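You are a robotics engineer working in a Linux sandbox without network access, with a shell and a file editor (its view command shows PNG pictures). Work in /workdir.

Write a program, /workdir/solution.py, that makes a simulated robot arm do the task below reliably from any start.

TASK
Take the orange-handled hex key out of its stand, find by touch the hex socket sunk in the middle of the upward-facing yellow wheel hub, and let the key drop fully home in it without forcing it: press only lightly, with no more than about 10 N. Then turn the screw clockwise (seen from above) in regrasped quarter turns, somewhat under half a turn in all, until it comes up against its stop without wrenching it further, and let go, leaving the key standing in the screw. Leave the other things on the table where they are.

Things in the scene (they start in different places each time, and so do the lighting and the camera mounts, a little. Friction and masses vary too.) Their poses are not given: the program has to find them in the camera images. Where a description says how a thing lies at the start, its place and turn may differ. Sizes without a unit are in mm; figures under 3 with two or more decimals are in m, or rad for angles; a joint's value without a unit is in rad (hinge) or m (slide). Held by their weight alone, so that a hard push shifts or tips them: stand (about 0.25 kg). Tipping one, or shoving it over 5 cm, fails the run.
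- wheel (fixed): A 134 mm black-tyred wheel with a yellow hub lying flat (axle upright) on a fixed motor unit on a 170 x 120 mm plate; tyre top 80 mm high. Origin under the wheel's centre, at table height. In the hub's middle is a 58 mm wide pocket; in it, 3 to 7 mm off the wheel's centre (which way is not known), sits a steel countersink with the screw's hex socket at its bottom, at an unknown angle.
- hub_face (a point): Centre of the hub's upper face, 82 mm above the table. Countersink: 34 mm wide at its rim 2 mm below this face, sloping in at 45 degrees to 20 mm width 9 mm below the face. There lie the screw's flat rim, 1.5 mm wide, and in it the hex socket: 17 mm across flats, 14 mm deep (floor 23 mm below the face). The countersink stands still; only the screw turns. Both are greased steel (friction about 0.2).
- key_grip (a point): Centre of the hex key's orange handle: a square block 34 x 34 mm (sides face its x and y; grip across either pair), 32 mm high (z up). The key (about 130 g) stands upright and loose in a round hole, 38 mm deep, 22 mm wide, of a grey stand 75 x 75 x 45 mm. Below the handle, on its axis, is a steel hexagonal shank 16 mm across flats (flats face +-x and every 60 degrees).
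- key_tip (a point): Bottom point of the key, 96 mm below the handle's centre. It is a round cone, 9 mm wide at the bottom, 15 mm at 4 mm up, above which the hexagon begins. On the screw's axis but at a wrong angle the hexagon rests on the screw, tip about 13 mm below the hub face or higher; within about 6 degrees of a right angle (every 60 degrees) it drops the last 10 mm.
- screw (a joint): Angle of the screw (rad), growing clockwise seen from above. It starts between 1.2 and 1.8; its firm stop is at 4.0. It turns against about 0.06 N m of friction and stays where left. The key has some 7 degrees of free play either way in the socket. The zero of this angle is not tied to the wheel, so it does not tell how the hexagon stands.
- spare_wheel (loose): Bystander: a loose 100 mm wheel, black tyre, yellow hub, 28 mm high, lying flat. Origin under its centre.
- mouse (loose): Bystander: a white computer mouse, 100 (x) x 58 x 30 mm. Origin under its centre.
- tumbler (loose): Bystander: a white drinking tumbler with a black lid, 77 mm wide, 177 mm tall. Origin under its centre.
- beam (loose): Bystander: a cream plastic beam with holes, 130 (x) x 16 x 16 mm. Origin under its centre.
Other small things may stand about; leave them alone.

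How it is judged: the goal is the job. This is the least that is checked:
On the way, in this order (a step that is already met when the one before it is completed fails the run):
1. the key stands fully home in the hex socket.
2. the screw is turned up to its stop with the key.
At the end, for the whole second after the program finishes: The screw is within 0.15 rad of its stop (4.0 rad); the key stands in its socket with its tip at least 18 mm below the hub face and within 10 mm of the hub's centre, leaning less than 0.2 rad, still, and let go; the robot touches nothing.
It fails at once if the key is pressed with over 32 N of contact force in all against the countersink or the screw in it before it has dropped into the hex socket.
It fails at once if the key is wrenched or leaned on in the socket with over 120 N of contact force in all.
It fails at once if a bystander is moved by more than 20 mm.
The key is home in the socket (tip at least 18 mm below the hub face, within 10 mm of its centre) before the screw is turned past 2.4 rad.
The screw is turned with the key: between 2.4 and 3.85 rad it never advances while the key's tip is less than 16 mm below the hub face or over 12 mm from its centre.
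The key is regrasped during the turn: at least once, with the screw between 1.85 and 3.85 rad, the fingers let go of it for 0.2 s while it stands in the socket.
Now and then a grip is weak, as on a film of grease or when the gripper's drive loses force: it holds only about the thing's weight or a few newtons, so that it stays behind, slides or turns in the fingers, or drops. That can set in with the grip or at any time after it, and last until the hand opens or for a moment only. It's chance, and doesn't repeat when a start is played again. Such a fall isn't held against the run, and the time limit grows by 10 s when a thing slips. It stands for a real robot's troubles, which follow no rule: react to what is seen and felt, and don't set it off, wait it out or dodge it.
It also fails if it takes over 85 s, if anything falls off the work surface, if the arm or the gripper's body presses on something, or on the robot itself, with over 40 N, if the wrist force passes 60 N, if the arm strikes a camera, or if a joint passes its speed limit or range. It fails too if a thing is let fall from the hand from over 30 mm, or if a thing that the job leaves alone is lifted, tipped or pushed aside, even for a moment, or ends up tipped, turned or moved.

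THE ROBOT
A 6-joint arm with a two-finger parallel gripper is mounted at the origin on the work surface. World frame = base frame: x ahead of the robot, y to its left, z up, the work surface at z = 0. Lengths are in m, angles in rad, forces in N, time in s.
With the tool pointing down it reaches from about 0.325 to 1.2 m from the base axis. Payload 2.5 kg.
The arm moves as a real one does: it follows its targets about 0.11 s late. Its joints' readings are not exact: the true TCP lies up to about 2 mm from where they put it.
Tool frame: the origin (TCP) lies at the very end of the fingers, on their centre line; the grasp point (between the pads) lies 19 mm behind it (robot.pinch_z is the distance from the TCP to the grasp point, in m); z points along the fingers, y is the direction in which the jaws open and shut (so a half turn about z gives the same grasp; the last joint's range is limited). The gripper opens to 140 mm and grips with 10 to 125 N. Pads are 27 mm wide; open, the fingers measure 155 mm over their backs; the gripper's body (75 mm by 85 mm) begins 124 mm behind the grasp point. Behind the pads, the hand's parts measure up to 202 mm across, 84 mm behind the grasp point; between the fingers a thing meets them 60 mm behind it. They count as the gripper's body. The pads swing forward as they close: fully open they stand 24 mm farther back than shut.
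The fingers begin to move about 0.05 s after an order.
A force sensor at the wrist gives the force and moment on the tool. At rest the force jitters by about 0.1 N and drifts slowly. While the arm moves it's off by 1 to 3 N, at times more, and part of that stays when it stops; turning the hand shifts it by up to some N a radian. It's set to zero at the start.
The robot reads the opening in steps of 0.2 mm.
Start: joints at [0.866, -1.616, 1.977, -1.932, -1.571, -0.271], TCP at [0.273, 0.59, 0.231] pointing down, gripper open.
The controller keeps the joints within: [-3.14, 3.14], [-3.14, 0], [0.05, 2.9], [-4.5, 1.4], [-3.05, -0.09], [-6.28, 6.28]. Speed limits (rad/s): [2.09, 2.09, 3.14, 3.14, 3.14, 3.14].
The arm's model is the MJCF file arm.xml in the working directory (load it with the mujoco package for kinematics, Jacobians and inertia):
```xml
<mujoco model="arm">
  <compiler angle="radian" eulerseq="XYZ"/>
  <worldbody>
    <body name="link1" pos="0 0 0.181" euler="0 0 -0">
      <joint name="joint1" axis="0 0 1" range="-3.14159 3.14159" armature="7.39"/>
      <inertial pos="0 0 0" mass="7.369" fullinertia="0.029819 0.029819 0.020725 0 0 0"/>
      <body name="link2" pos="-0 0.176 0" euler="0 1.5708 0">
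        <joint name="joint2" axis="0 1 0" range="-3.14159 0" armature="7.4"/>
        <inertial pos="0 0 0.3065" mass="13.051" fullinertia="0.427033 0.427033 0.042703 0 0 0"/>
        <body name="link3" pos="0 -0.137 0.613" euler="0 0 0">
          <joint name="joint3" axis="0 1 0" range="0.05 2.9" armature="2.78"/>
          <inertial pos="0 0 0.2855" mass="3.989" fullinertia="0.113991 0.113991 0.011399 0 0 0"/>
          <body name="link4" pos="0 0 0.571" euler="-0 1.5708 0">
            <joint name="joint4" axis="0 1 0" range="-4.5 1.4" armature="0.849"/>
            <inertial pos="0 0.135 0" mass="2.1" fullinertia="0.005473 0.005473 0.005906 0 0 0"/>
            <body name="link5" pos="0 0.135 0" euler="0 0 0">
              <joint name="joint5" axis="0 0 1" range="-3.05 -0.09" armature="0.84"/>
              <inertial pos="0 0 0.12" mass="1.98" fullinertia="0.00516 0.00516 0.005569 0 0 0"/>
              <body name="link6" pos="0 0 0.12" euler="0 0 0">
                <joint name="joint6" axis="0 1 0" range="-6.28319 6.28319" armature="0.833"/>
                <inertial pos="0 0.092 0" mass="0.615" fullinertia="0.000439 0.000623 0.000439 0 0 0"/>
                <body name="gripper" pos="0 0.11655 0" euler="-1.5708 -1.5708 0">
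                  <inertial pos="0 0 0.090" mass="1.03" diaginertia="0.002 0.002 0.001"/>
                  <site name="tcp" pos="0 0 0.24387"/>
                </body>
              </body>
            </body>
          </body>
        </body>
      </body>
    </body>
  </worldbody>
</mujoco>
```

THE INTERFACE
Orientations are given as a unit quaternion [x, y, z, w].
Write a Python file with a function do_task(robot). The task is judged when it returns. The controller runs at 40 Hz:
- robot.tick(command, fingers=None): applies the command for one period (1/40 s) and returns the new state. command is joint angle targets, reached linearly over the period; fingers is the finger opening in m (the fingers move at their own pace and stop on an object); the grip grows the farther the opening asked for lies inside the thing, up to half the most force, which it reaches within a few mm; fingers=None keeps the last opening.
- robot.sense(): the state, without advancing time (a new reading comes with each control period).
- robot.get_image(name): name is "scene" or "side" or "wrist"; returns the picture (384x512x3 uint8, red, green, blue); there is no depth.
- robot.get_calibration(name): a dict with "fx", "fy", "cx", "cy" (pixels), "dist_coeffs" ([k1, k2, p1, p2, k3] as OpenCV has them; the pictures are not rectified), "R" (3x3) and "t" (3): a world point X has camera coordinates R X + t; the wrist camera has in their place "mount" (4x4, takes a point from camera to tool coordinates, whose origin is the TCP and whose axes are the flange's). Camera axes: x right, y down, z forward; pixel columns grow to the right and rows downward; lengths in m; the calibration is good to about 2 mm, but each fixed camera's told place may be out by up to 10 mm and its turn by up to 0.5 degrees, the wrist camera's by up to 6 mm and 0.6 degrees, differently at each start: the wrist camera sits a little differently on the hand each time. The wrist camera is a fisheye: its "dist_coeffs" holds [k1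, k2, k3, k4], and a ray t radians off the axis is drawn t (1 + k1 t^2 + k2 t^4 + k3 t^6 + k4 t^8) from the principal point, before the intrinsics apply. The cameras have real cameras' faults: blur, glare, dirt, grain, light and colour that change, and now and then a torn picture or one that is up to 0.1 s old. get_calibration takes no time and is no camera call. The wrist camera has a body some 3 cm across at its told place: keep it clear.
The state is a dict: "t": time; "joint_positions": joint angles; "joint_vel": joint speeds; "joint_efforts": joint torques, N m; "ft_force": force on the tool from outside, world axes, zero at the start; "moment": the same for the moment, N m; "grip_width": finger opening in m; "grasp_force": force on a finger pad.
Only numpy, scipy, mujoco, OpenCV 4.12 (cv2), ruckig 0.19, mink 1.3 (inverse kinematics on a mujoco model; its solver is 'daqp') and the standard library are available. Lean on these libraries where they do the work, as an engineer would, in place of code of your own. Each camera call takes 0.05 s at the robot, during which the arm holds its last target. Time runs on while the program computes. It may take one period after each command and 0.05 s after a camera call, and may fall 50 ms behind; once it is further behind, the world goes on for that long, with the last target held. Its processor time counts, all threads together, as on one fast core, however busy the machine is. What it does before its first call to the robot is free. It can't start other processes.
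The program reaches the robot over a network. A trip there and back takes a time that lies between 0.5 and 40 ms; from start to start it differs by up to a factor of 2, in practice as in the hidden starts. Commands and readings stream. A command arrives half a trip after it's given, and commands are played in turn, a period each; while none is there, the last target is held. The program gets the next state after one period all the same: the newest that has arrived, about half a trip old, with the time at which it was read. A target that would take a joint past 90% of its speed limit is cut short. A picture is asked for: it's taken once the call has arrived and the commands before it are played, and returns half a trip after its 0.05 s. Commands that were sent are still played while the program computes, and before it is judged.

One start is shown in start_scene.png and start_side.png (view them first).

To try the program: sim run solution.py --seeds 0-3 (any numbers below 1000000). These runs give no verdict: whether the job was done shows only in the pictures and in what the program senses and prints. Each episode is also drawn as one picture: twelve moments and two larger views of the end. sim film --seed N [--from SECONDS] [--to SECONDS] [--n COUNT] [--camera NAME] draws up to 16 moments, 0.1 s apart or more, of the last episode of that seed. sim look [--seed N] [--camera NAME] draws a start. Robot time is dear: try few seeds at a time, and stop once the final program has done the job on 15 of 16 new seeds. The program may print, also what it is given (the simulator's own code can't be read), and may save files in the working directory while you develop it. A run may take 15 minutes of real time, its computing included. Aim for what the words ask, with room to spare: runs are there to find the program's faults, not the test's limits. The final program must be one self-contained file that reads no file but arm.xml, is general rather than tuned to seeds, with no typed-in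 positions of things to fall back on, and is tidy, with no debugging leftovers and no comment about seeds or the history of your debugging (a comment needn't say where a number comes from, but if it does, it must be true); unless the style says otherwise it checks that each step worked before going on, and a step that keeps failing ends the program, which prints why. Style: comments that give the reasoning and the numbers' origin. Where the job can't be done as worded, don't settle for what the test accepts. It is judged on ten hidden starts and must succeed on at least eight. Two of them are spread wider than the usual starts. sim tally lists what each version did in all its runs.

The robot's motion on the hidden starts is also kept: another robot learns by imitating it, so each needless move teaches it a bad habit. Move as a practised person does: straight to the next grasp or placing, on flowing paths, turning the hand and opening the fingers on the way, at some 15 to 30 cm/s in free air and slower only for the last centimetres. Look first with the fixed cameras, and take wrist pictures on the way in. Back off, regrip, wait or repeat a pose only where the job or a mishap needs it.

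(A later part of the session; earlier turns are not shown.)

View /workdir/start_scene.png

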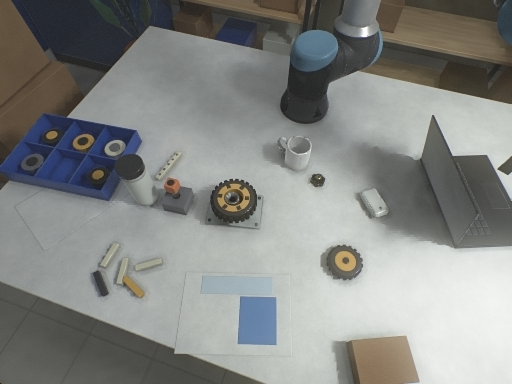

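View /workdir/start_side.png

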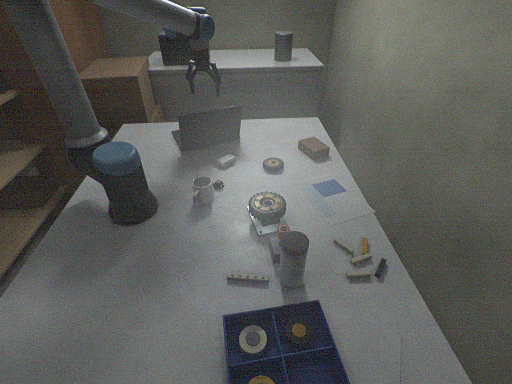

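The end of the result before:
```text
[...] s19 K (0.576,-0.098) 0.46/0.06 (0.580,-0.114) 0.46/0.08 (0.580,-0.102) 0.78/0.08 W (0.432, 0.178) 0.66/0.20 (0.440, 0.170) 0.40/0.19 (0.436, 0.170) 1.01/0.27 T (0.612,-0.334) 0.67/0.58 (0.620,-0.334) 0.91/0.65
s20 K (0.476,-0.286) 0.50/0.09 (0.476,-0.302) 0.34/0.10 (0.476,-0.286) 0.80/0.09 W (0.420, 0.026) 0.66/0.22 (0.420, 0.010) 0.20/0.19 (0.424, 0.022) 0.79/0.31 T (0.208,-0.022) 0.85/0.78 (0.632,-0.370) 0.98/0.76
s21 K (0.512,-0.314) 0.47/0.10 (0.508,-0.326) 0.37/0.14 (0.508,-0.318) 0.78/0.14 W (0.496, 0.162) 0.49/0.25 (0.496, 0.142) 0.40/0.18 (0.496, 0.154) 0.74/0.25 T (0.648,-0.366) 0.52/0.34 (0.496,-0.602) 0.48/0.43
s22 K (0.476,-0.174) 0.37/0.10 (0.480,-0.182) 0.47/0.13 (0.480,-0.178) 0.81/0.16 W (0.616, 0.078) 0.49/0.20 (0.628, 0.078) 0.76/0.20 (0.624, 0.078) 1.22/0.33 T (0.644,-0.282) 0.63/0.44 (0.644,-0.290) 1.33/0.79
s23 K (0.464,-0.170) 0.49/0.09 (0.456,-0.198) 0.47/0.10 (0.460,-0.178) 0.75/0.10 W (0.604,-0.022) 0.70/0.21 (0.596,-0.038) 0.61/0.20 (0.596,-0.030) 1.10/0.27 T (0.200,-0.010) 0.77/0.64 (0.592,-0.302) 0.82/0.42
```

```bash
cd /workdir; cat > base.py <<'E'
import numpy as np, mujoco, mink, cv2, ruckig
from scipy.spatial.transform import Rotation
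DT=.025
def down(yaw):
    c,s=np.cos(yaw),np.sin(yaw)
    return np.array([[c,s,0],[s,-c,0],[0,0,-1.]])
class Arm:
    def __init__(s,robot):
        s.model=mujoco.MjModel.from_xml_path('arm.xml'); s.data=mujoco.MjData(s.model)
        s.cfg=mink.Configuration(s.model); s.task=mink.FrameTask('tcp','site',1.,1.)
        s.robot=robot; s.st=robot.sense(); s.cfg.update(s.st['joint_positions'])
        T=s.fk(s.st['joint_positions']); s.pose=np.r_[T[:3,3],np.arctan2(T[1,0],T[0,0])]
        s.log=[]; s.pics=[]; s.fing=None
    def fk(s,q):
        s.data.qpos[:]=q; mujoco.mj_kinematics(s.model,s.data)
        T=np.eye(4);T[:3,:3]=s.data.site_xmat[0].reshape(3,3);T[:3,3]=s.data.site_xpos[0];return T
    def step(s,pose,fingers=None):
        s.pose=np.array(pose,float)
        if fingers is not None: s.fing=fingers
        s.task.set_target(mink.SE3.from_rotation_and_translation(mink.SO3.from_matrix(down(pose[3])),s.pose[:3]))
        for _ in range(2): s.cfg.integrate_inplace(mink.solve_ik(s.cfg,[s.task],1.,'daqp',damping=1e-9,limits=[]),1.)
        s.st=s.robot.tick(s.cfg.q.copy(),fingers)
        T=s.fk(s.st['joint_positions'])
        s.log.append(dict(s.st,cmd=s.pose,T=T,fing=s.fing))
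    def move(s,goal,v=.3,w=1.5,fingers=None,cb=None):
        o=ruckig.Ruckig(4,DT);i=ruckig.InputParameter(4);out=ruckig.OutputParameter(4)
        i.current_position=s.pose;i.target_position=goal;i.max_velocity=[v,v,v,w];i.max_acceleration=[.8,.8,.8,4];i.max_jerk=[5,5,5,25]
        i.synchronization=ruckig.Synchronization.Phase
        k=0
        while True:
            r=o.update(i,out);s.step(out.new_position,fingers);out.pass_to_input(i);k+=1
            if cb and cb(k): break
            if r!=ruckig.Result.Working:break
    def wait(s,t,fingers=None):
        for _ in range(round(t/DT)): s.step(s.pose,fingers)
    def pic(s,tag):
        a=s.robot.sense(); im=s.robot.get_image('wrist'); b=s.robot.sense()
        s.pics.append(dict(tag=tag,im=im,a=a,b=b,T=s.fk(b['joint_positions']),n=len(s.log)))
def proj(c,P):
    p=P@c['R'].T+c['t']; x,y=p[...,0]/p[...,2],p[...,1]/p[...,2]
    k1,k2,p1,p2,k3=c['dist_coeffs']; r=x*x+y*y; s=1+r*(k1+r*(k2+r*k3))
    return np.stack([c['fx']*(x*s+2*p1*x*y+p2*(r+2*x*x))+c['cx'],c['fy']*(y*s+p1*(r+2*y*y)+2*p2*x*y)+c['cy']],-1).astype(np.float32)
S=.004
X,Y=np.meshgrid(np.arange(.2,.95,S),np.arange(-.65,.5,S),indexing='ij')
def ring(f,a,b):
    n=int(b/S)+1; g=np.arange(-n,n+1)*S; r=np.hypot(*np.meshgrid(g,g)); k=((r>=a)&(r<=b)).astype(np.float32)
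    return cv2.filter2D(f,-1,k/k.sum())
def survey(robot):
    K=W=0
    for c in ('scene','side'):
        img=robot.get_image(c);cal=robot.get_calibration(c)
        def ortho(z):
            im=cv2.remap(img,proj(cal,np.dstack([X,Y,X*0+z])),None,1,borderMode=cv2.BORDER_REPLICATE).astype(np.float32)
            return cv2.split(im/np.median(im[::4,::4].reshape(-1,3),0))
        r,g,b=ortho(.105); o=np.clip(((r-g)-.5*abs(g-b))/(r+g+b+.3)*5,0,1)
        K=K+ring(o,0,.02)-ring(o,.035,.05)
        r,g,b=ortho(.082); y=np.clip((np.minimum(r,1.5*g)-b)/(r+g+b+.3)*4,0,1)
        W=W+ring(y,.03,.046)-.5*ring(y,0,.014)-.5*ring(y,.054,.066)
    f=lambda s:np.array([X.flat[s.argmax()],Y.flat[s.argmax()]])
    return f(K),f(W)
E
cat > ex1.py <<'E'
import sys,pickle; sys.path.insert(0,'/workdir')
from base import *
def do_task(robot):
    a=Arm(robot); key,wh=survey(robot); y=a.pose[3]; print(a.pose,key,wh)
    a.move([*a.pose[:2],.28,y],fingers=.07)
    a.move([*wh,.25,y],cb=lambda k: a.pic('fly') if k%12==0 else None); a.wait(.3); a.pic('w')
    a.move([*wh,.17,y]); a.wait(.3); a.pic('w')
    a.move([*wh,.17,y+2.],w=2); a.wait(.3); a.pic('w')
    a.move([*wh,.25,y+2.]); a.move([*key,.25,y+2]); a.wait(.3); a.pic('k')
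    a.move([*key,.2,y],w=2); a.wait(.3); a.pic('k')
    a.move([*key,.14,y]); a.wait(.3); a.pic('k')
    n=int(abs(robot.get_calibration('scene')['t'][0])*1e7)
    pickle.dump(dict(log=a.log,pics=a.pics,cal=robot.get_calibration('wrist'),key=key,wh=wh),open(f'/workdir/data/ex1_{n}.pkl','wb')); print('ID',n)
E
cat > run.sh <<'E'
#!/bin/bash
# run.sh prog seeds prefix : run and rename the dumps by seed
sim run $1 --seeds $2 > last.log 2>&1; cat last.log
python - $3 <<'P'
import re,os,sys
for blk in re.split(r'(?m)^(?=seed \d+)',open('last.log').read()):
    s=re.match(r'seed (\d+)',blk); n=re.search(r'ID (\d+)',blk)
    if s and n: os.rename(f'data/{sys.argv[1]}_{n[1]}.pkl',f'data/{sys.argv[1]}_s{int(s[1]):02d}.pkl')
P
E
chmod +x run.sh; ./run.sh ex1.py 0-2 ex1
python - <<'E'
import pickle,cv2,numpy as np
R=[]
for s in range(3):
    d=pickle.load(open(f'data/ex1_s{s:02d}.pkl','rb')); p=d['pics']
    ims=[x['im'] for x in p[-8:]]
    R+= [np.hstack(ims[:4]),np.hstack(ims[4:])]
cv2.imwrite('m1.png',np.vstack(R[:4])[...,::-1])
E
```

View /workdir/m1.png

```text
seed 0: ran (14.14 s)
  peaks (forces smoothed over 0.04 s; joint_speed as a share of its limit): {'wrist_N': 3.58, 'joint_speed': 0.63}
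  printed:
    [0.27321941 0.58980203 0.23120599 1.13700528] [ 0.584 -0.098] [0.48  0.054]
    ID 1827144
seed 1: ran (14.88 s)
  peaks (forces smoothed over 0.04 s; joint_speed as a share of its limit): {'wrist_N': 4.19, 'joint_speed': 0.63}
  printed:
    [0.27321955 0.58980367 0.23120659 1.1370031 ] [ 0.436 -0.31 ] [0.628 0.11 ]
    ID 1449809
seed 2: ran (14.19 s)
  peaks (forces smoothed over 0.04 s; joint_speed as a share of its limit): {'wrist_N': 3.99, 'joint_speed': 0.63}
  printed:
    [0.27321831 0.58980313 0.23120586 1.13700382] [ 0.508 -0.13 ] [0.608 0.062]
    ID 2034582
seed 0 drawn, picture: /workdir/pics/film_41_0.png
seed 1 drawn, picture: /workdir/pics/film_41_1.png
seed 2 drawn, picture: /workdir/pics/film_41_2.png
3 run
```

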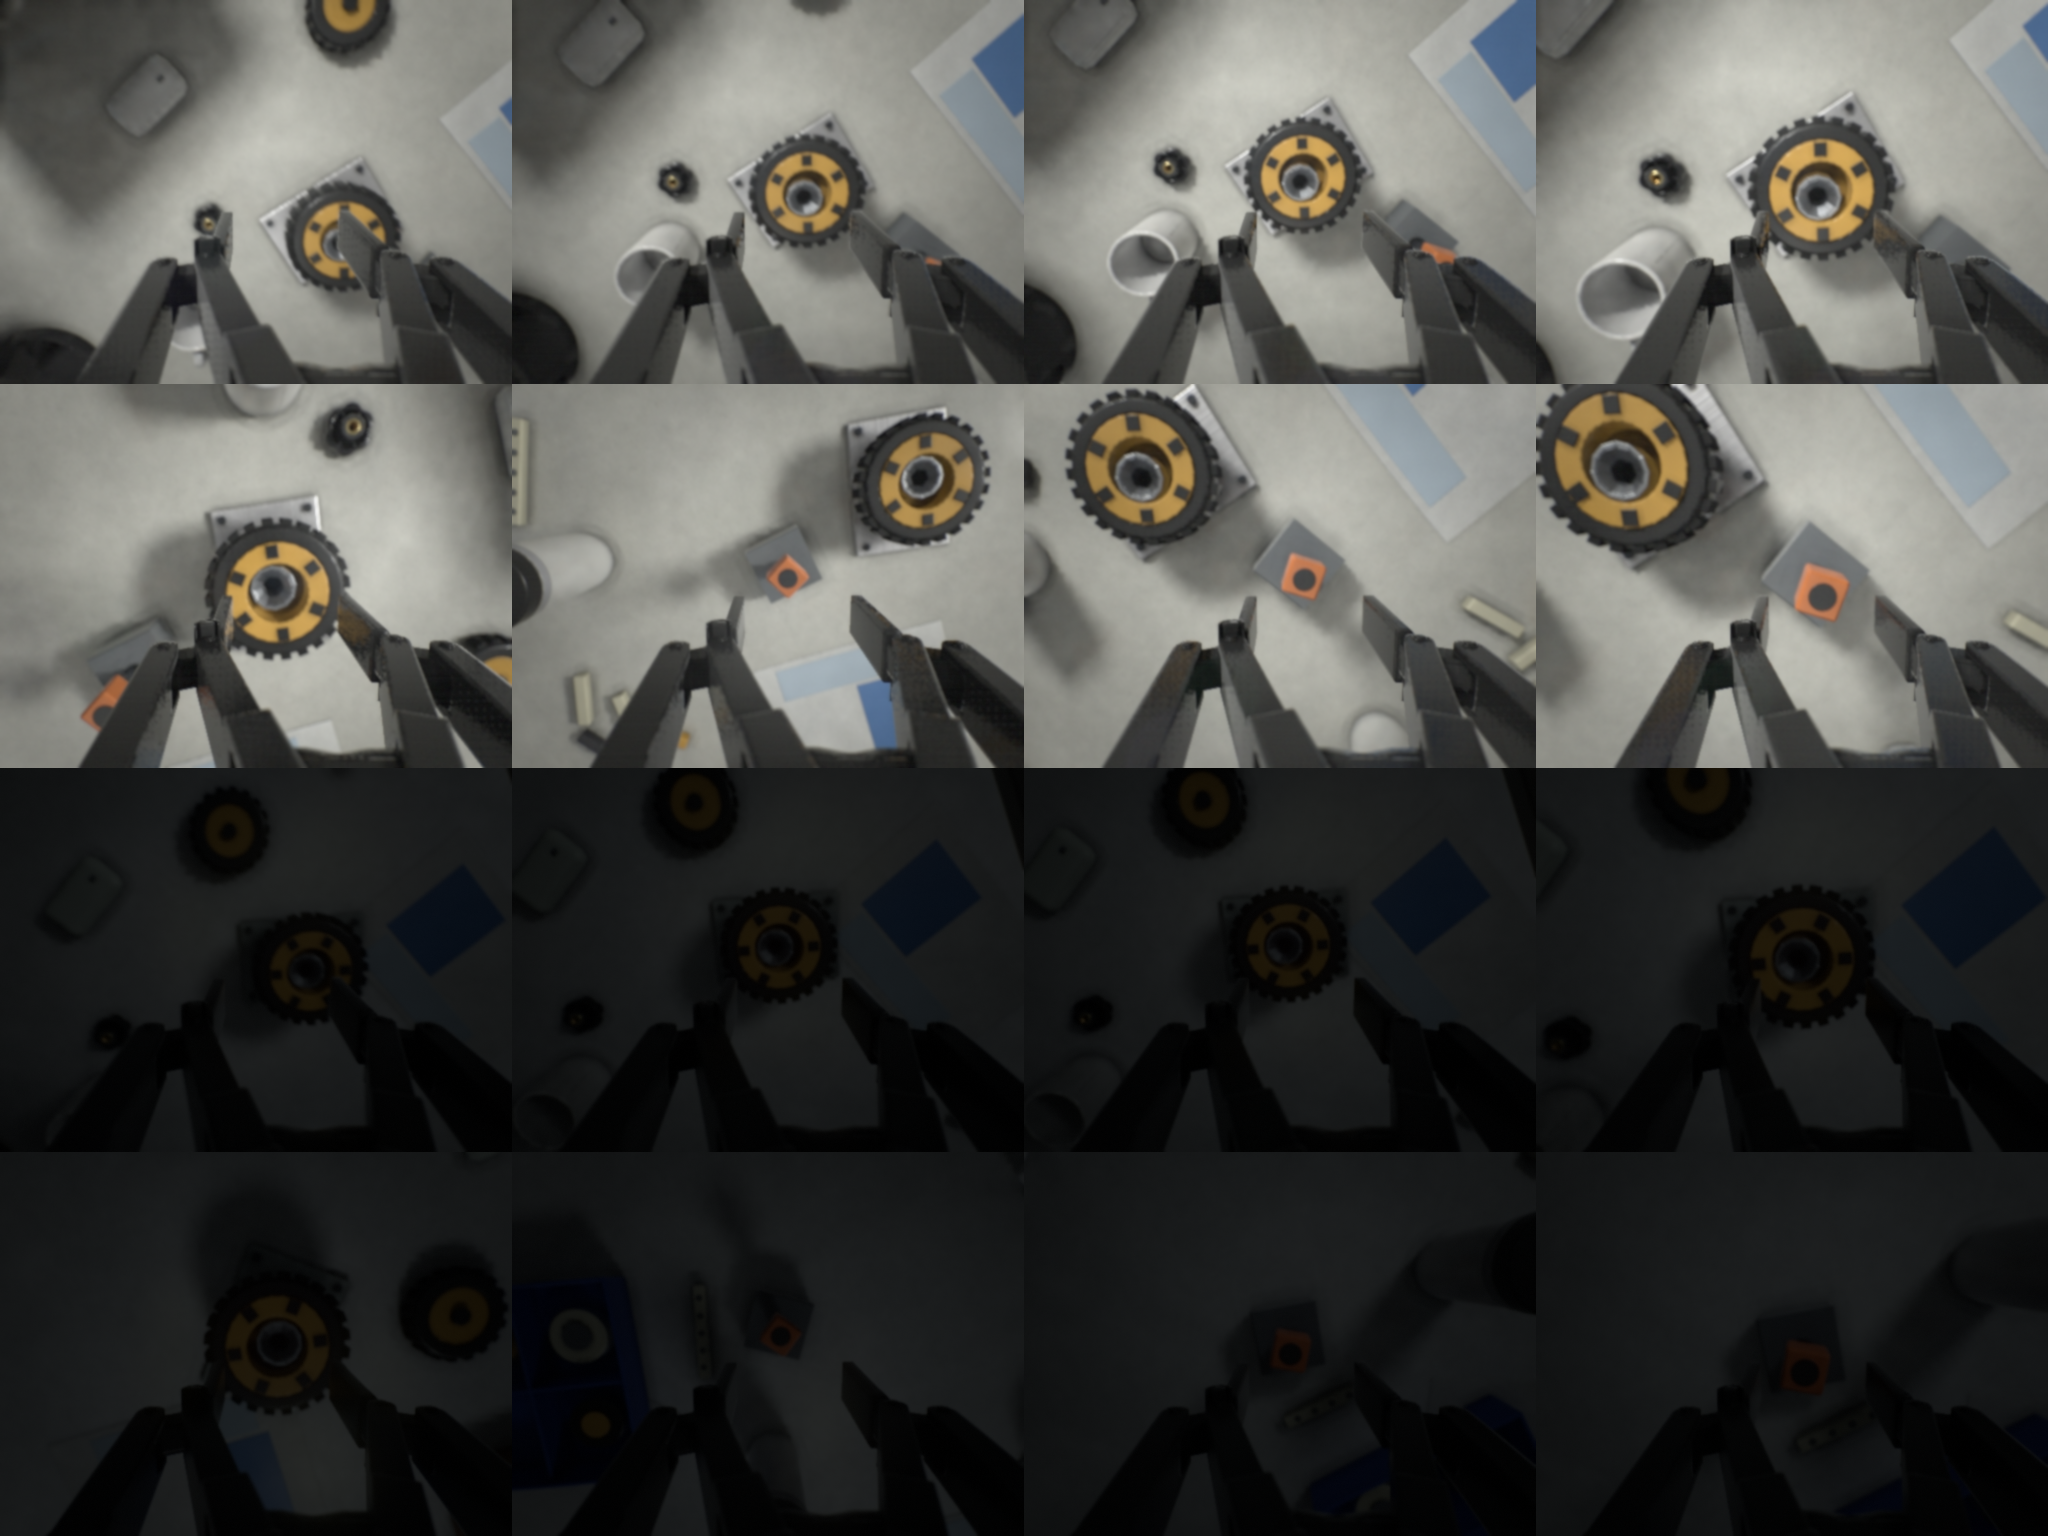

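```bash
cd /workdir; cat > wv.py <<'E'
import pickle,cv2,numpy as np
def wproj(cal,T,P,mount=None):
    C=T@(cal['mount'] if mount is None else mount); p=(P-C[:3,3])@C[:3,:3]
    r=np.hypot(p[...,0],p[...,1])+1e-12; t=np.arctan2(r,p[...,2]); k=cal['dist_coeffs']; t2=t*t
    d=t*(1+t2*(k[0]+t2*(k[1]+t2*(k[2]+t2*k[3]))))/r
    return np.stack([cal['fx']*d*p[...,0]+cal['cx'],cal['fy']*d*p[...,1]+cal['cy']],-1).astype(np.float32)
def gain(im):
    im=im.astype(np.float32); return np.clip((im/np.percentile(im,99))**.8*255,0,255).astype(np.uint8)
E
python - <<'E'
from wv import *
R=[];F=[]
for s in range(3):
    d=pickle.load(open(f'data/ex1_s{s:02d}.pkl','rb')); p=d['pics']; row=[]
    for x in p[-7:]:
        c,z,h=(d['key'],.119,.04) if x['tag']=='k' else (d['wh'],.08,.06)
        g=np.linspace(-h,h,280);X,Y=np.meshgrid(g+c[0],g+c[1],indexing='ij')
        row.append(gain(cv2.remap(x['im'],wproj(d['cal'],x['T'],np.dstack([X,Y,X*0+z])),None,cv2.INTER_CUBIC)))
    R.append(np.hstack(row))
    F.append(cv2.resize(gain(p[-2]['im'])[190:384,130:460],(653,384),interpolation=cv2.INTER_CUBIC))
    for x in p[:4]: print(x['a']['t'],x['b']['t'],d['log'][x['n']-1]['t'],d['log'][x['n']]['t'],d['log'][x['n']+1]['t'])
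F=np.hstack(F);F=np.pad(F,((0,0),(0,1),(0,0)))
cv2.imwrite('m1.png',np.vstack(R+[F])[...,::-1])
np.set_printoptions(precision=3,suppress=True,linewidth=200)
for l in d['log'][::8]: print(f"{l['t']:.2f}",l['cmd'],(l['T'][:3,3]-l['cmd'][:3])*1e3,l['ft_force'],l['moment'],round(l['grip_width'],4))
E
```

View /workdir/m1.png

```text
1.1417 1.225 1.1417 1.25 1.275
1.525 1.6083 1.525 1.6333 1.6583
1.9083 1.9917 1.9083 2.0167 2.0417
2.2917 2.3667 2.2917 2.3917 2.4167
1.1417 1.225 1.1417 1.25 1.275
1.525 1.6083 1.525 1.6333 1.6583
1.9083 1.9917 1.9083 2.0167 2.0417
2.2917 2.375 2.2917 2.4 2.425
1.1417 1.2167 1.1417 1.2417 1.2667
1.5167 1.5917 1.5167 1.6167 1.6417
1.8917 1.9667 1.8917 1.9917 2.0167
2.2667 2.3417 2.2667 2.3667 2.3917
0.17 [0.273 0.59  0.231 1.137] [ 0.     0.001 -0.013] [-0.017  0.047  0.015] [0.005 0.01  0.006] 0.1401
0.37 [0.273 0.59  0.24  1.137] [-0.084 -0.107 -7.852] [-0.3   -0.233 -1.458] [ 0.009 -0.012 -0.014] 0.1051
0.57 [0.273 0.59  0.267 1.137] [ -0.096  -0.122 -17.247] [ 0.378  0.931 -0.478] [ 0.002  0.004 -0.004] 0.0699
0.77 [0.273 0.59  0.28  1.137] [ 0.153  0.193 -5.584] [ 0.164 -0.974  0.418] [ 0.003  0.01  -0.001] 0.0699
0.97 [0.274 0.588 0.28  1.137] [-0.894  1.645  0.044] [-0.336  0.011  0.301] [ 0.03   0.016 -0.006] 0.0699
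1.24 [0.289 0.565 0.279 1.137] [-5.936  9.39   0.51 ] [ 1.079 -1.374 -0.013] [-0.252 -0.15  -0.002] 0.0699
1.44 [0.322 0.513 0.276 1.137] [-21.46   34.15    1.966] [-0.942  1.63  -1.478] [0.187 0.119 0.009] 0.0699
1.72 [0.36  0.453 0.272 1.137] [-20.492  32.56    1.878] [-1.246  1.277 -1.653] [ 0.338  0.23  -0.005] 0.0699
1.99 [0.398 0.393 0.269 1.137] [-11.144  18.272   1.121] [ 1.104 -3.335 -1.168] [-0.611 -0.404  0.005] 0.0699
2.19 [0.436 0.333 0.265 1.137] [-23.202  37.175   2.183] [-0.558  2.151  0.059] [ 0.086  0.018 -0.007] 0.0699
2.47 [0.474 0.273 0.262 1.137] [-20.507  32.634   1.883] [-1.927  1.591 -0.46 ] [0.33  0.224 0.01 ] 0.0699
2.74 [0.513 0.213 0.259 1.137] [-11.192  18.317   1.061] [ 3.343 -3.143 -1.524] [-0.622 -0.396  0.001] 0.0699
2.94 [0.551 0.153 0.255 1.137] [-23.264  37.304   2.198] [-0.531  1.032 -0.123] [ 0.094  0.045 -0.002] 0.0699
3.22 [0.586 0.096 0.252 1.137] [-18.389  29.196   1.632] [-1.328  0.053 -0.425] [ 0.279  0.196 -0.018] 0.0699
3.49 [0.605 0.066 0.25  1.137] [-4.205  6.755  0.401] [ 0.638 -2.291  0.152] [-0.31  -0.203 -0.005] 0.0699
3.69 [0.608 0.062 0.25  1.137] [-0.856  1.331  0.035] [ 0.273 -1.004  0.284] [-0.066 -0.055 -0.001] 0.0699
3.89 [0.608 0.062 0.25  1.137] [-0.014  0.009 -0.016] [-0.145  0.067  0.304] [-0.01  -0.005 -0.005] 0.0699
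4.17 [0.608 0.062 0.248 1.137] [ 0.01  -0.002  1.581] [-0.592 -0.073  0.366] [ 0.003 -0.001  0.01 ] 0.0699
4.37 [0.608 0.062 0.226 1.137] [ 0.318 -0.048 16.991] [-0.941  0.019  1.386] [-0.003  0.004  0.007] 0.0699
4.57 [0.608 0.062 0.188 1.137] [ 0.286 -0.044 23.275] [ 1.205  0.573 -0.235] [-0.006  0.    -0.001] 0.0699
4.77 [0.608 0.062 0.171 1.137] [-0.221  0.032  8.452] [ 0.942  0.161 -1.109] [ 0.004  0.002 -0.015] 0.0699
4.97 [0.608 0.062 0.17  1.137] [-0.186  0.025  0.173] [-0.138 -0.453 -0.134] [ 0.002 -0.012 -0.006] 0.0699
5.17 [0.608 0.062 0.17  1.137] [-0.009  0.001 -0.007] [ 0.051 -0.294 -0.08 ] [0.011 0.003 0.004] 0.0699
5.44 [0.608 0.062 0.17  1.17 ] [-0.    -0.    -0.001] [-0.209  0.126  0.317] [-0.003 -0.004 -0.003] 0.0699
5.64 [0.608 0.062 0.17  1.346] [-0.  0. -0.] [ 0.077  0.629 -0.047] [-0.011 -0.004 -0.002] 0.0699
5.84 [0.608 0.062 0.17  1.678] [-0.002  0.    -0.002] [-0.243 -0.021  0.853] [ 0.002 -0.01  -0.013] 0.0699
6.04 [0.608 0.062 0.17  2.077] [ 0.001 -0.    -0.   ] [-1.01   1.359  0.945] [ 0.015 -0.     0.01 ] 0.0699
6.24 [0.608 0.062 0.17  2.477] [ 0.001 -0.     0.   ] [-0.656 -0.483 -0.062] [ 0.001  0.006 -0.004] 0.0699
6.44 [0.608 0.062 0.17  2.844] [-0.     0.     0.001] [0.54  1.032 0.435] [ 0.007 -0.017  0.012] 0.0699
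6.64 [0.608 0.062 0.17  3.068] [0.    0.    0.001] [-1.288 -0.041 -0.82 ] [-0.004  0.011  0.023] 0.0699
6.84 [0.608 0.062 0.17  3.136] [ 0.    -0.    -0.001] [0.372 0.498 0.483] [-0.012 -0.003  0.02 ] 0.0699
7.04 [0.608 0.062 0.17  3.137] [ 0.001  0.001 -0.001] [-0.476  0.345  0.2  ] [-0.004  0.001 -0.003] 0.0699
7.32 [0.608 0.062 0.17  3.137] [-0.     0.001 -0.013] [-0.86   0.372  0.179] [-0.008 -0.008  0.024] 0.0699
7.52 [0.608 0.062 0.179 3.137] [-0.142  0.021 -7.915] [-0.039  0.514 -1.011] [-0.007 -0.009  0.01 ] 0.0699
7.72 [0.608 0.062 0.214 3.137] [ -0.261   0.035 -23.095] [-0.481  0.097 -1.959] [-0.005  0.007  0.005] 0.0699
7.92 [0.608 0.062 0.245 3.137] [  0.195  -0.031 -17.465] [-0.703 -0.155  0.891] [-0.005 -0.011  0.003] 0.0699
8.12 [0.608 0.062 0.25  3.137] [ 0.333 -0.051 -1.958] [-0.013  0.58   1.632] [ 0.012 -0.012  0.003] 0.0699
8.32 [0.605 0.055 0.25  3.137] [3.079 5.781 0.017] [ 0.009  1.174 -0.279] [ 0.091 -0.039 -0.001] 0.0699
8.52 [0.586 0.02  0.25  3.137] [12.796 24.468 -0.007] [0.204 0.99  0.377] [ 0.176 -0.104 -0.002] 0.0699
8.72 [ 0.556 -0.038  0.25   3.137] [19.404 36.663  0.063] [ 1.003  0.867 -1.729] [ 0.064 -0.056 -0.009] 0.0699
8.92 [ 0.527 -0.094  0.25   3.137] [18.313 34.339  0.097] [-1.031  0.673 -0.597] [-0.054  0.023 -0.002] 0.0699
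9.12 [ 0.51  -0.126  0.25   3.137] [ 9.18  17.121  0.063] [-0.609 -1.314  0.443] [-0.173  0.096  0.011] 0.0699
9.32 [ 0.508 -0.13   0.25   3.137] [1.044 1.815 0.026] [-0.903 -0.442  0.057] [-0.122  0.063  0.007] 0.0699
9.52 [ 0.508 -0.13   0.25   3.137] [0.018 0.008 0.007] [-0.579  0.357  0.283] [-0.015 -0.002  0.001] 0.0699
9.79 [ 0.508 -0.13   0.25   3.133] [-0.    -0.002  0.102] [-0.493  0.376  0.377] [ 0.013 -0.013  0.012] 0.0699
9.99 [ 0.508 -0.13   0.247  3.036] [ 0.028 -0.017  1.863] [-0.616  0.717  0.812] [-0.001 -0.005  0.014] 0.0699
10.19 [ 0.508 -0.13   0.241  2.78 ] [ 0.042 -0.026  4.372] [-0.981 -0.522 -0.033] [ 0.004 -0.008  0.014] 0.0699
10.39 [ 0.508 -0.13   0.232  2.397] [ 0.04  -0.024  6.158] [-1.031  0.428  0.328] [0.007 0.001 0.007] 0.0699
10.59 [ 0.508 -0.13   0.222  1.997] [ 0.012 -0.007  6.302] [-0.18   0.285 -0.264] [-0.002 -0.001 -0.007] 0.0699
10.79 [ 0.508 -0.13   0.212  1.601] [ 0.008 -0.006  6.199] [-0.045 -0.659  0.142] [ 0.003 -0.001 -0.002] 0.0699
10.99 [ 0.508 -0.13   0.204  1.298] [-0.022  0.014  4.439] [ 0.545 -0.205 -0.047] [ 0.    -0.004 -0.011] 0.0699
11.19 [ 0.508 -0.13   0.2    1.154] [-0.04   0.024  1.93 ] [-0.446 -0.418  0.885] [ 0.005 -0.021 -0.016] 0.0699
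11.39 [ 0.508 -0.13   0.2    1.137] [-0.034  0.021  0.143] [-0.433 -0.732 -0.073] [-0.009 -0.011 -0.017] 0.0699
11.59 [ 0.508 -0.13   0.2    1.137] [-0.005  0.004 -0.003] [-0.061 -0.337 -0.035] [-0.    -0.003 -0.013] 0.0699
11.88 [ 0.508 -0.13   0.198  1.137] [ 0.008 -0.005  1.579] [ 0.063 -0.387  0.321] [-0.001  0.005  0.009] 0.0699
12.07 [ 0.508 -0.13   0.177  1.137] [ 0.286 -0.175 15.895] [0.482 0.144 0.815] [ 0.     0.    -0.019] 0.0699
12.28 [ 0.508 -0.13   0.147  1.137] [ 0.149 -0.094 17.455] [ 0.89  -1.59   0.368] [ 0.012  0.009 -0.011] 0.0699
12.47 [ 0.508 -0.13   0.14   1.137] [-0.239  0.143  2.874] [-0.07  -0.798 -0.76 ] [0.009 0.01  0.005] 0.0699
12.68 [ 0.508 -0.13   0.14   1.137] [-0.062  0.034  0.005] [-0.118 -0.419  0.119] [-0.008 -0.005  0.006] 0.0699
```

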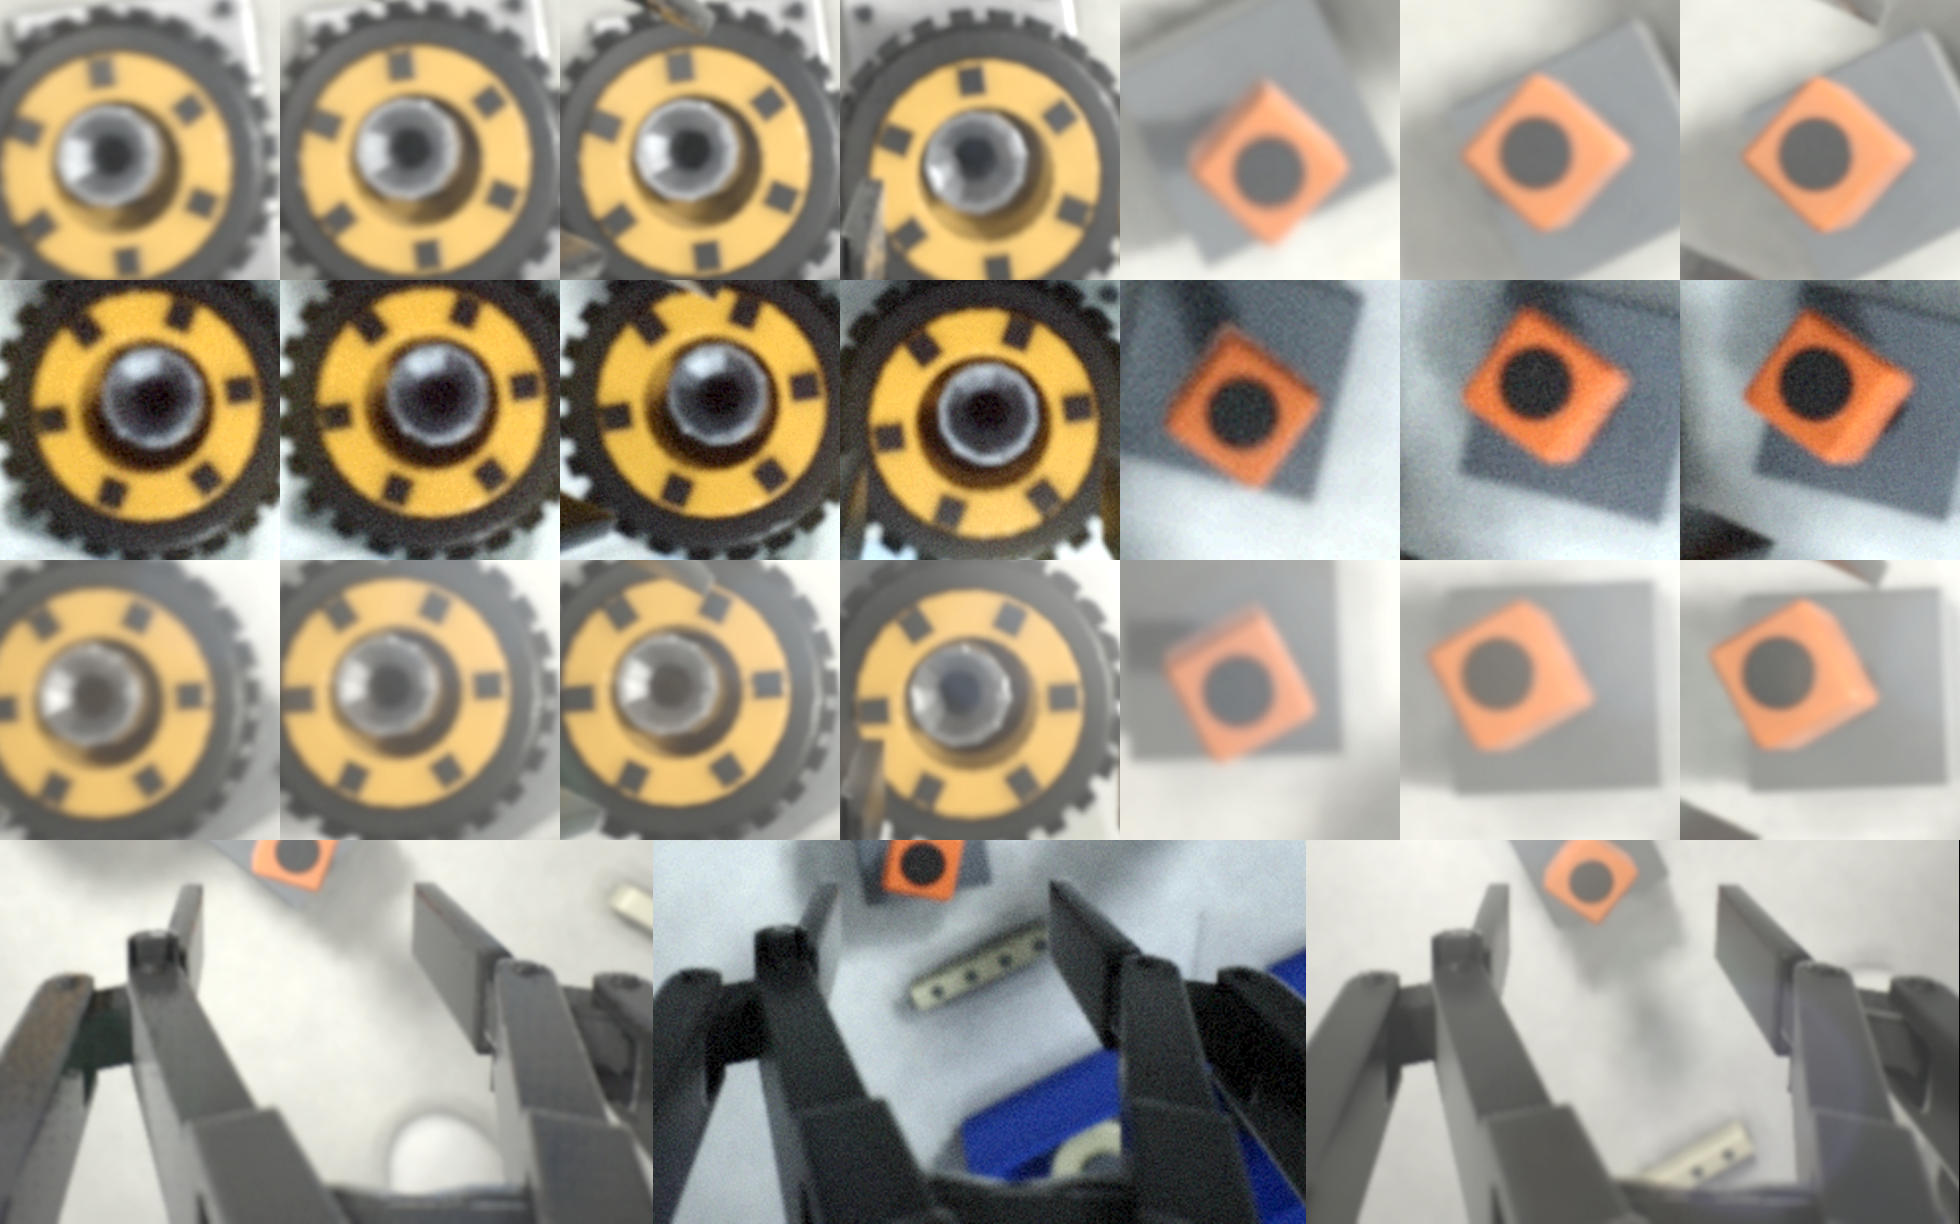

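```bash
cd /workdir; cat >> wv.py <<'E'
PX=.0005
def plan(cal,T,im,c,z,h,mount=None):
    g=np.arange(-round(h/PX),round(h/PX)+1)*PX;X,Y=np.meshgrid(g+c[0],g+c[1],indexing='ij')
    return cv2.remap(im.astype(np.float32),wproj(cal,T,np.dstack([X,Y,X*0+z]),mount),None,1,borderMode=cv2.BORDER_REPLICATE),X,Y
def grad(f,s=1.5):
    f=cv2.GaussianBlur(f,(0,0),s); return cv2.Sobel(f,-1,0,1),cv2.Sobel(f,-1,1,0)
def circle(f,R,q=90):
    gx,gy=grad(f); m=np.hypot(gx,gy); m=m+np.percentile(m,q)+1e-6
    n=int(R/PX)+5;g=np.arange(-n,n+1)*PX;X,Y=np.meshgrid(g,g,indexing='ij');r=np.hypot(X,Y)+1e-9
    k=np.exp(-.5*((r-R)/.0006)**2);k/=k.sum()
    return cv2.filter2D(gx/m,-1,k*X/r)+cv2.filter2D(gy/m,-1,k*Y/r)
def peak(s,X,Y):
    i,j=np.unravel_index(s.argmax(),s.shape)
    d=lambda a,b,c:.5*(a-c)/(a-2*b+c)
    return np.array([X[i,j]+PX*d(*s[i-1:i+2,j]),Y[i,j]+PX*d(*s[i,j-1:j+2])]),s[i,j]
E
cat > ba.py <<'E'
from wv import *
from scipy.optimize import least_squares
from scipy.spatial.transform import Rotation as Ro
import glob
np.set_printoptions(precision=2,suppress=True,linewidth=200)
out=[]
for f in sorted(glob.glob('data/ex1_s*')):
    d=pickle.load(open(f,'rb'));cal=d['cal'];obs=[]
    for x in d['pics'][-6:]:
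        if x['tag']=='k':
            im,X,Y=plan(cal,x['T'],x['im'],d['key'],.119,.05)
            L=[(0,.119,im[...,0]-im[...,2],np.arange(.009,.012,.00025))]
        else:
            im,X,Y=plan(cal,x['T'],x['im'],d['wh'],.081,.075)
            L=[(1,.081,im[...,2]-im[...,0],np.arange(.045,.051,.00025)),(2,.081,-im[...,2],np.arange(.018,.024,.00025))]
        for k,z,ft,Rs in L:
            res=[peak(circle(ft,R),X,Y) for R in Rs];b=np.argmax([r[1] for r in res])
            print(k,res[b][0]*1e3,round(res[b][1],2),round(Rs[b]*1e3,2))
            obs.append((k,z,x['T'],wproj(cal,x['T'],np.r_[res[b][0],z])))
    def M(p):
        m=cal['mount'].copy();m[:3,3]+=p[:3]*1e-3;m[:3,:3]=m[:3,:3]@Ro.from_rotvec(p[3:6]*np.pi/180).as_matrix();return m
    def w(T,P,m):
        C=T@m; p=(P-C[:3,3])@C[:3,:3]
        r=np.hypot(p[...,0],p[...,1])+1e-12; t=np.arctan2(r,p[...,2]); k=cal['dist_coeffs']; t2=t*t
        dd=t*(1+t2*(k[0]+t2*(k[1]+t2*(k[2]+t2*k[3]))))/r
        return np.stack([cal['fx']*dd*p[...,0]+cal['cx'],cal['fy']*dd*p[...,1]+cal['cy']],-1)
    def res(p): return np.r_[np.concatenate([w(T,np.r_[p[6+2*k:8+2*k]*1e-3,z],M(p))-uv for k,z,T,uv in obs])/.2,p[:3]/3,p[3:6]/.3]
    r=least_squares(res,np.r_[np.zeros(6),d['key']*1e3,d['wh']*1e3,d['wh']*1e3]);print(f,r.x,np.std(r.fun[:-6])*.2)
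    im=cv2.resize(gain(d['pics'][-2]['im']),None,fx=5,fy=5,interpolation=cv2.INTER_CUBIC)
    for sg in (-1,1):
        for y in (.035,.0425):
            P=np.array([[.0135,sg*y,-.070],[.0135,sg*y,-.005],[-.0135,sg*y,-.005],[-.0135,sg*y,-.070]])
            cv2.polylines(im,[np.int32((w(np.eye(4),P,M(r.x))+.5)*5-.5)],True,(255,0,0),1)
    out.append(im[950:1550,850:2150])
cv2.imwrite('m1.png',np.vstack(out)[...,::-1])
E
python ba.py
python - <<'E'
import pickle,numpy as np,mujoco
np.set_printoptions(precision=2,suppress=True,linewidth=200)
m=mujoco.MjModel.from_xml_path('/workdir/arm.xml');D=mujoco.MjData(m)
d=pickle.load(open('/workdir/data/ex1_s02.pkl','rb'))
for l in d['log'][-130::4]:
    D.qpos[:]=l['joint_positions'];D.qvel[:]=0;mujoco.mj_forward(m,D)
    print(f"{l['t']:.2f}",l['joint_efforts']-D.qfrc_bias,l['joint_vel'])
E
```

View /workdir/m1.png

```text
1 [488.7   52.47] 0.55 49.75
2 [484.01  49.24] 0.58 21.75
1 [489.28  52.3 ] 0.56 49.5
2 [484.57  48.85] 0.6 21.75
1 [494.57  56.33] 0.54 49.5
9.42 [ 1.76  0.28 -0.07  0.02  0.03  0.18] [-0.01 -0.    0.    0.   -0.   -0.02]
9.52 [0.24 0.05 0.   0.   0.02 0.03] [-0. -0. -0.  0. -0. -0.]
9.62 [ 0.04  0.01  0.01  0.02 -0.    0.04] [ 0.  0.  0.  0.  0. -0.]
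9.79 [-0.01  0.05  0.05 -0.01  0.    0.1 ] [ 0.  0.  0.  0. -0.  0.]
9.89 [-0.04  0.32  0.36 -0.03  0.01  1.22] [ 0.    0.    0.   -0.01 -0.    0.11]
9.99 [-0.04  0.61  0.63 -0.06 -0.    2.13] [ 0.    0.01  0.01 -0.02 -0.    0.4 ]
10.09 [-0.06  0.66  0.68 -0.07 -0.    2.29] [-0.    0.01  0.03 -0.04  0.    0.78]
10.19 [-0.04  0.7   0.66 -0.07 -0.02  2.26] [-0.    0.02  0.04 -0.06  0.    1.17]
10.29 [-0.04  0.65  0.63 -0.06 -0.01  2.06] [ 0.    0.02  0.05 -0.08 -0.    1.56]
10.39 [-0.05  0.38  0.3  -0.02  0.    0.92] [-0.    0.03  0.07 -0.09 -0.    1.86]
10.49 [-0.05  0.1   0.02  0.01 -0.01 -0.07] [-0.    0.03  0.07 -0.1  -0.    1.96]
10.59 [-0.01  0.03 -0.04  0.03  0.01 -0.3 ] [-0.    0.03  0.07 -0.1   0.    1.98]
10.69 [-0.01  0.02 -0.05 -0.01  0.01 -0.37] [-0.    0.03  0.07 -0.1   0.    1.99]
10.79 [ 0.   -0.03 -0.06  0.03  0.01 -0.52] [ 0.    0.03  0.07 -0.1   0.    1.98]
10.89 [ 0.02 -0.34 -0.36  0.06  0.   -1.58] [ 0.    0.03  0.07 -0.1  -0.    1.88]
10.99 [ 0.05 -0.73 -0.63  0.1  -0.02 -2.51] [-0.    0.03  0.05 -0.08 -0.    1.59]
11.09 [ 0.07 -0.8  -0.68  0.1  -0.01 -2.65] [-0.    0.02  0.04 -0.06 -0.    1.21]
11.19 [ 0.06 -0.82 -0.66  0.1   0.02 -2.62] [-0.    0.02  0.03 -0.04 -0.    0.82]
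11.29 [ 0.06 -0.77 -0.63  0.08  0.01 -2.41] [-0.    0.01  0.01 -0.02 -0.    0.43]
11.39 [ 0.03 -0.43 -0.34  0.03  0.01 -1.28] [ 0.    0.    0.   -0.01 -0.    0.13]
11.49 [ 0.02 -0.07 -0.03  0.01 -0.01 -0.28] [-0.    0.    0.   -0.    0.    0.03]
11.59 [ 0.   -0.01  0.   -0.    0.   -0.08] [-0.   -0.    0.   -0.    0.    0.01]
11.78 [ 0.   -0.    0.01 -0.    0.01  0.02] [-0. -0.  0. -0. -0.  0.]
11.88 [-0.04  0.77  0.61 -0.12  0.   -0.01] [-0.    0.    0.   -0.01 -0.   -0.  ]
11.97 [-0.26  4.06  3.21 -0.43 -0.    0.  ] [-0.    0.02  0.04 -0.07  0.   -0.  ]
12.07 [-0.32  5.41  4.22 -0.52 -0.01 -0.01] [ 0.    0.07  0.13 -0.21  0.    0.  ]
12.18 [-0.28  3.45  2.   -0.2  -0.01 -0.01] [ 0.    0.13  0.19 -0.31  0.   -0.  ]
12.28 [ 0.02 -1.02 -1.25  0.19  0.01 -0.01] [-0.    0.14  0.2  -0.33 -0.    0.  ]
12.38 [ 0.43 -5.89 -3.98  0.59  0.    0.03] [ 0.    0.11  0.14 -0.25 -0.   -0.  ]
12.47 [ 0.31 -5.42 -3.74  0.53 -0.   -0.01] [ 0.    0.05  0.06 -0.11  0.   -0.  ]
12.57 [ 0.15 -2.08 -1.21  0.17 -0.   -0.01] [ 0.    0.01  0.01 -0.03  0.   -0.  ]
12.68 [ 0.01 -0.29 -0.14  0.05  0.01 -0.  ] [ 0.    0.    0.   -0.01  0.   -0.  ]
12.78 [-0.   -0.01 -0.01  0.   -0.   -0.01] [ 0. -0. -0. -0. -0. -0.]
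Traceback (most recent call last):
  File "/workdir/ba.py", line 17, in <module>
    res=[peak(circle(ft,R),X,Y) for R in Rs];b=np.argmax([r[1] for r in res])
         ~~~~^^^^^^^^^^^^^^^^^^
  File "/workdir/wv.py", line 23, in peak
    return np.array([X[i,j]+PX*d(*s[i-1:i+2,j]),Y[i,j]+PX*d(*s[i,j-1:j+2])]),s[i,j]
                               ~^^^^^^^^^^^^^^^
TypeError: peak.<locals>.<lambda>() missing 1 required positional argument: 'c'
```

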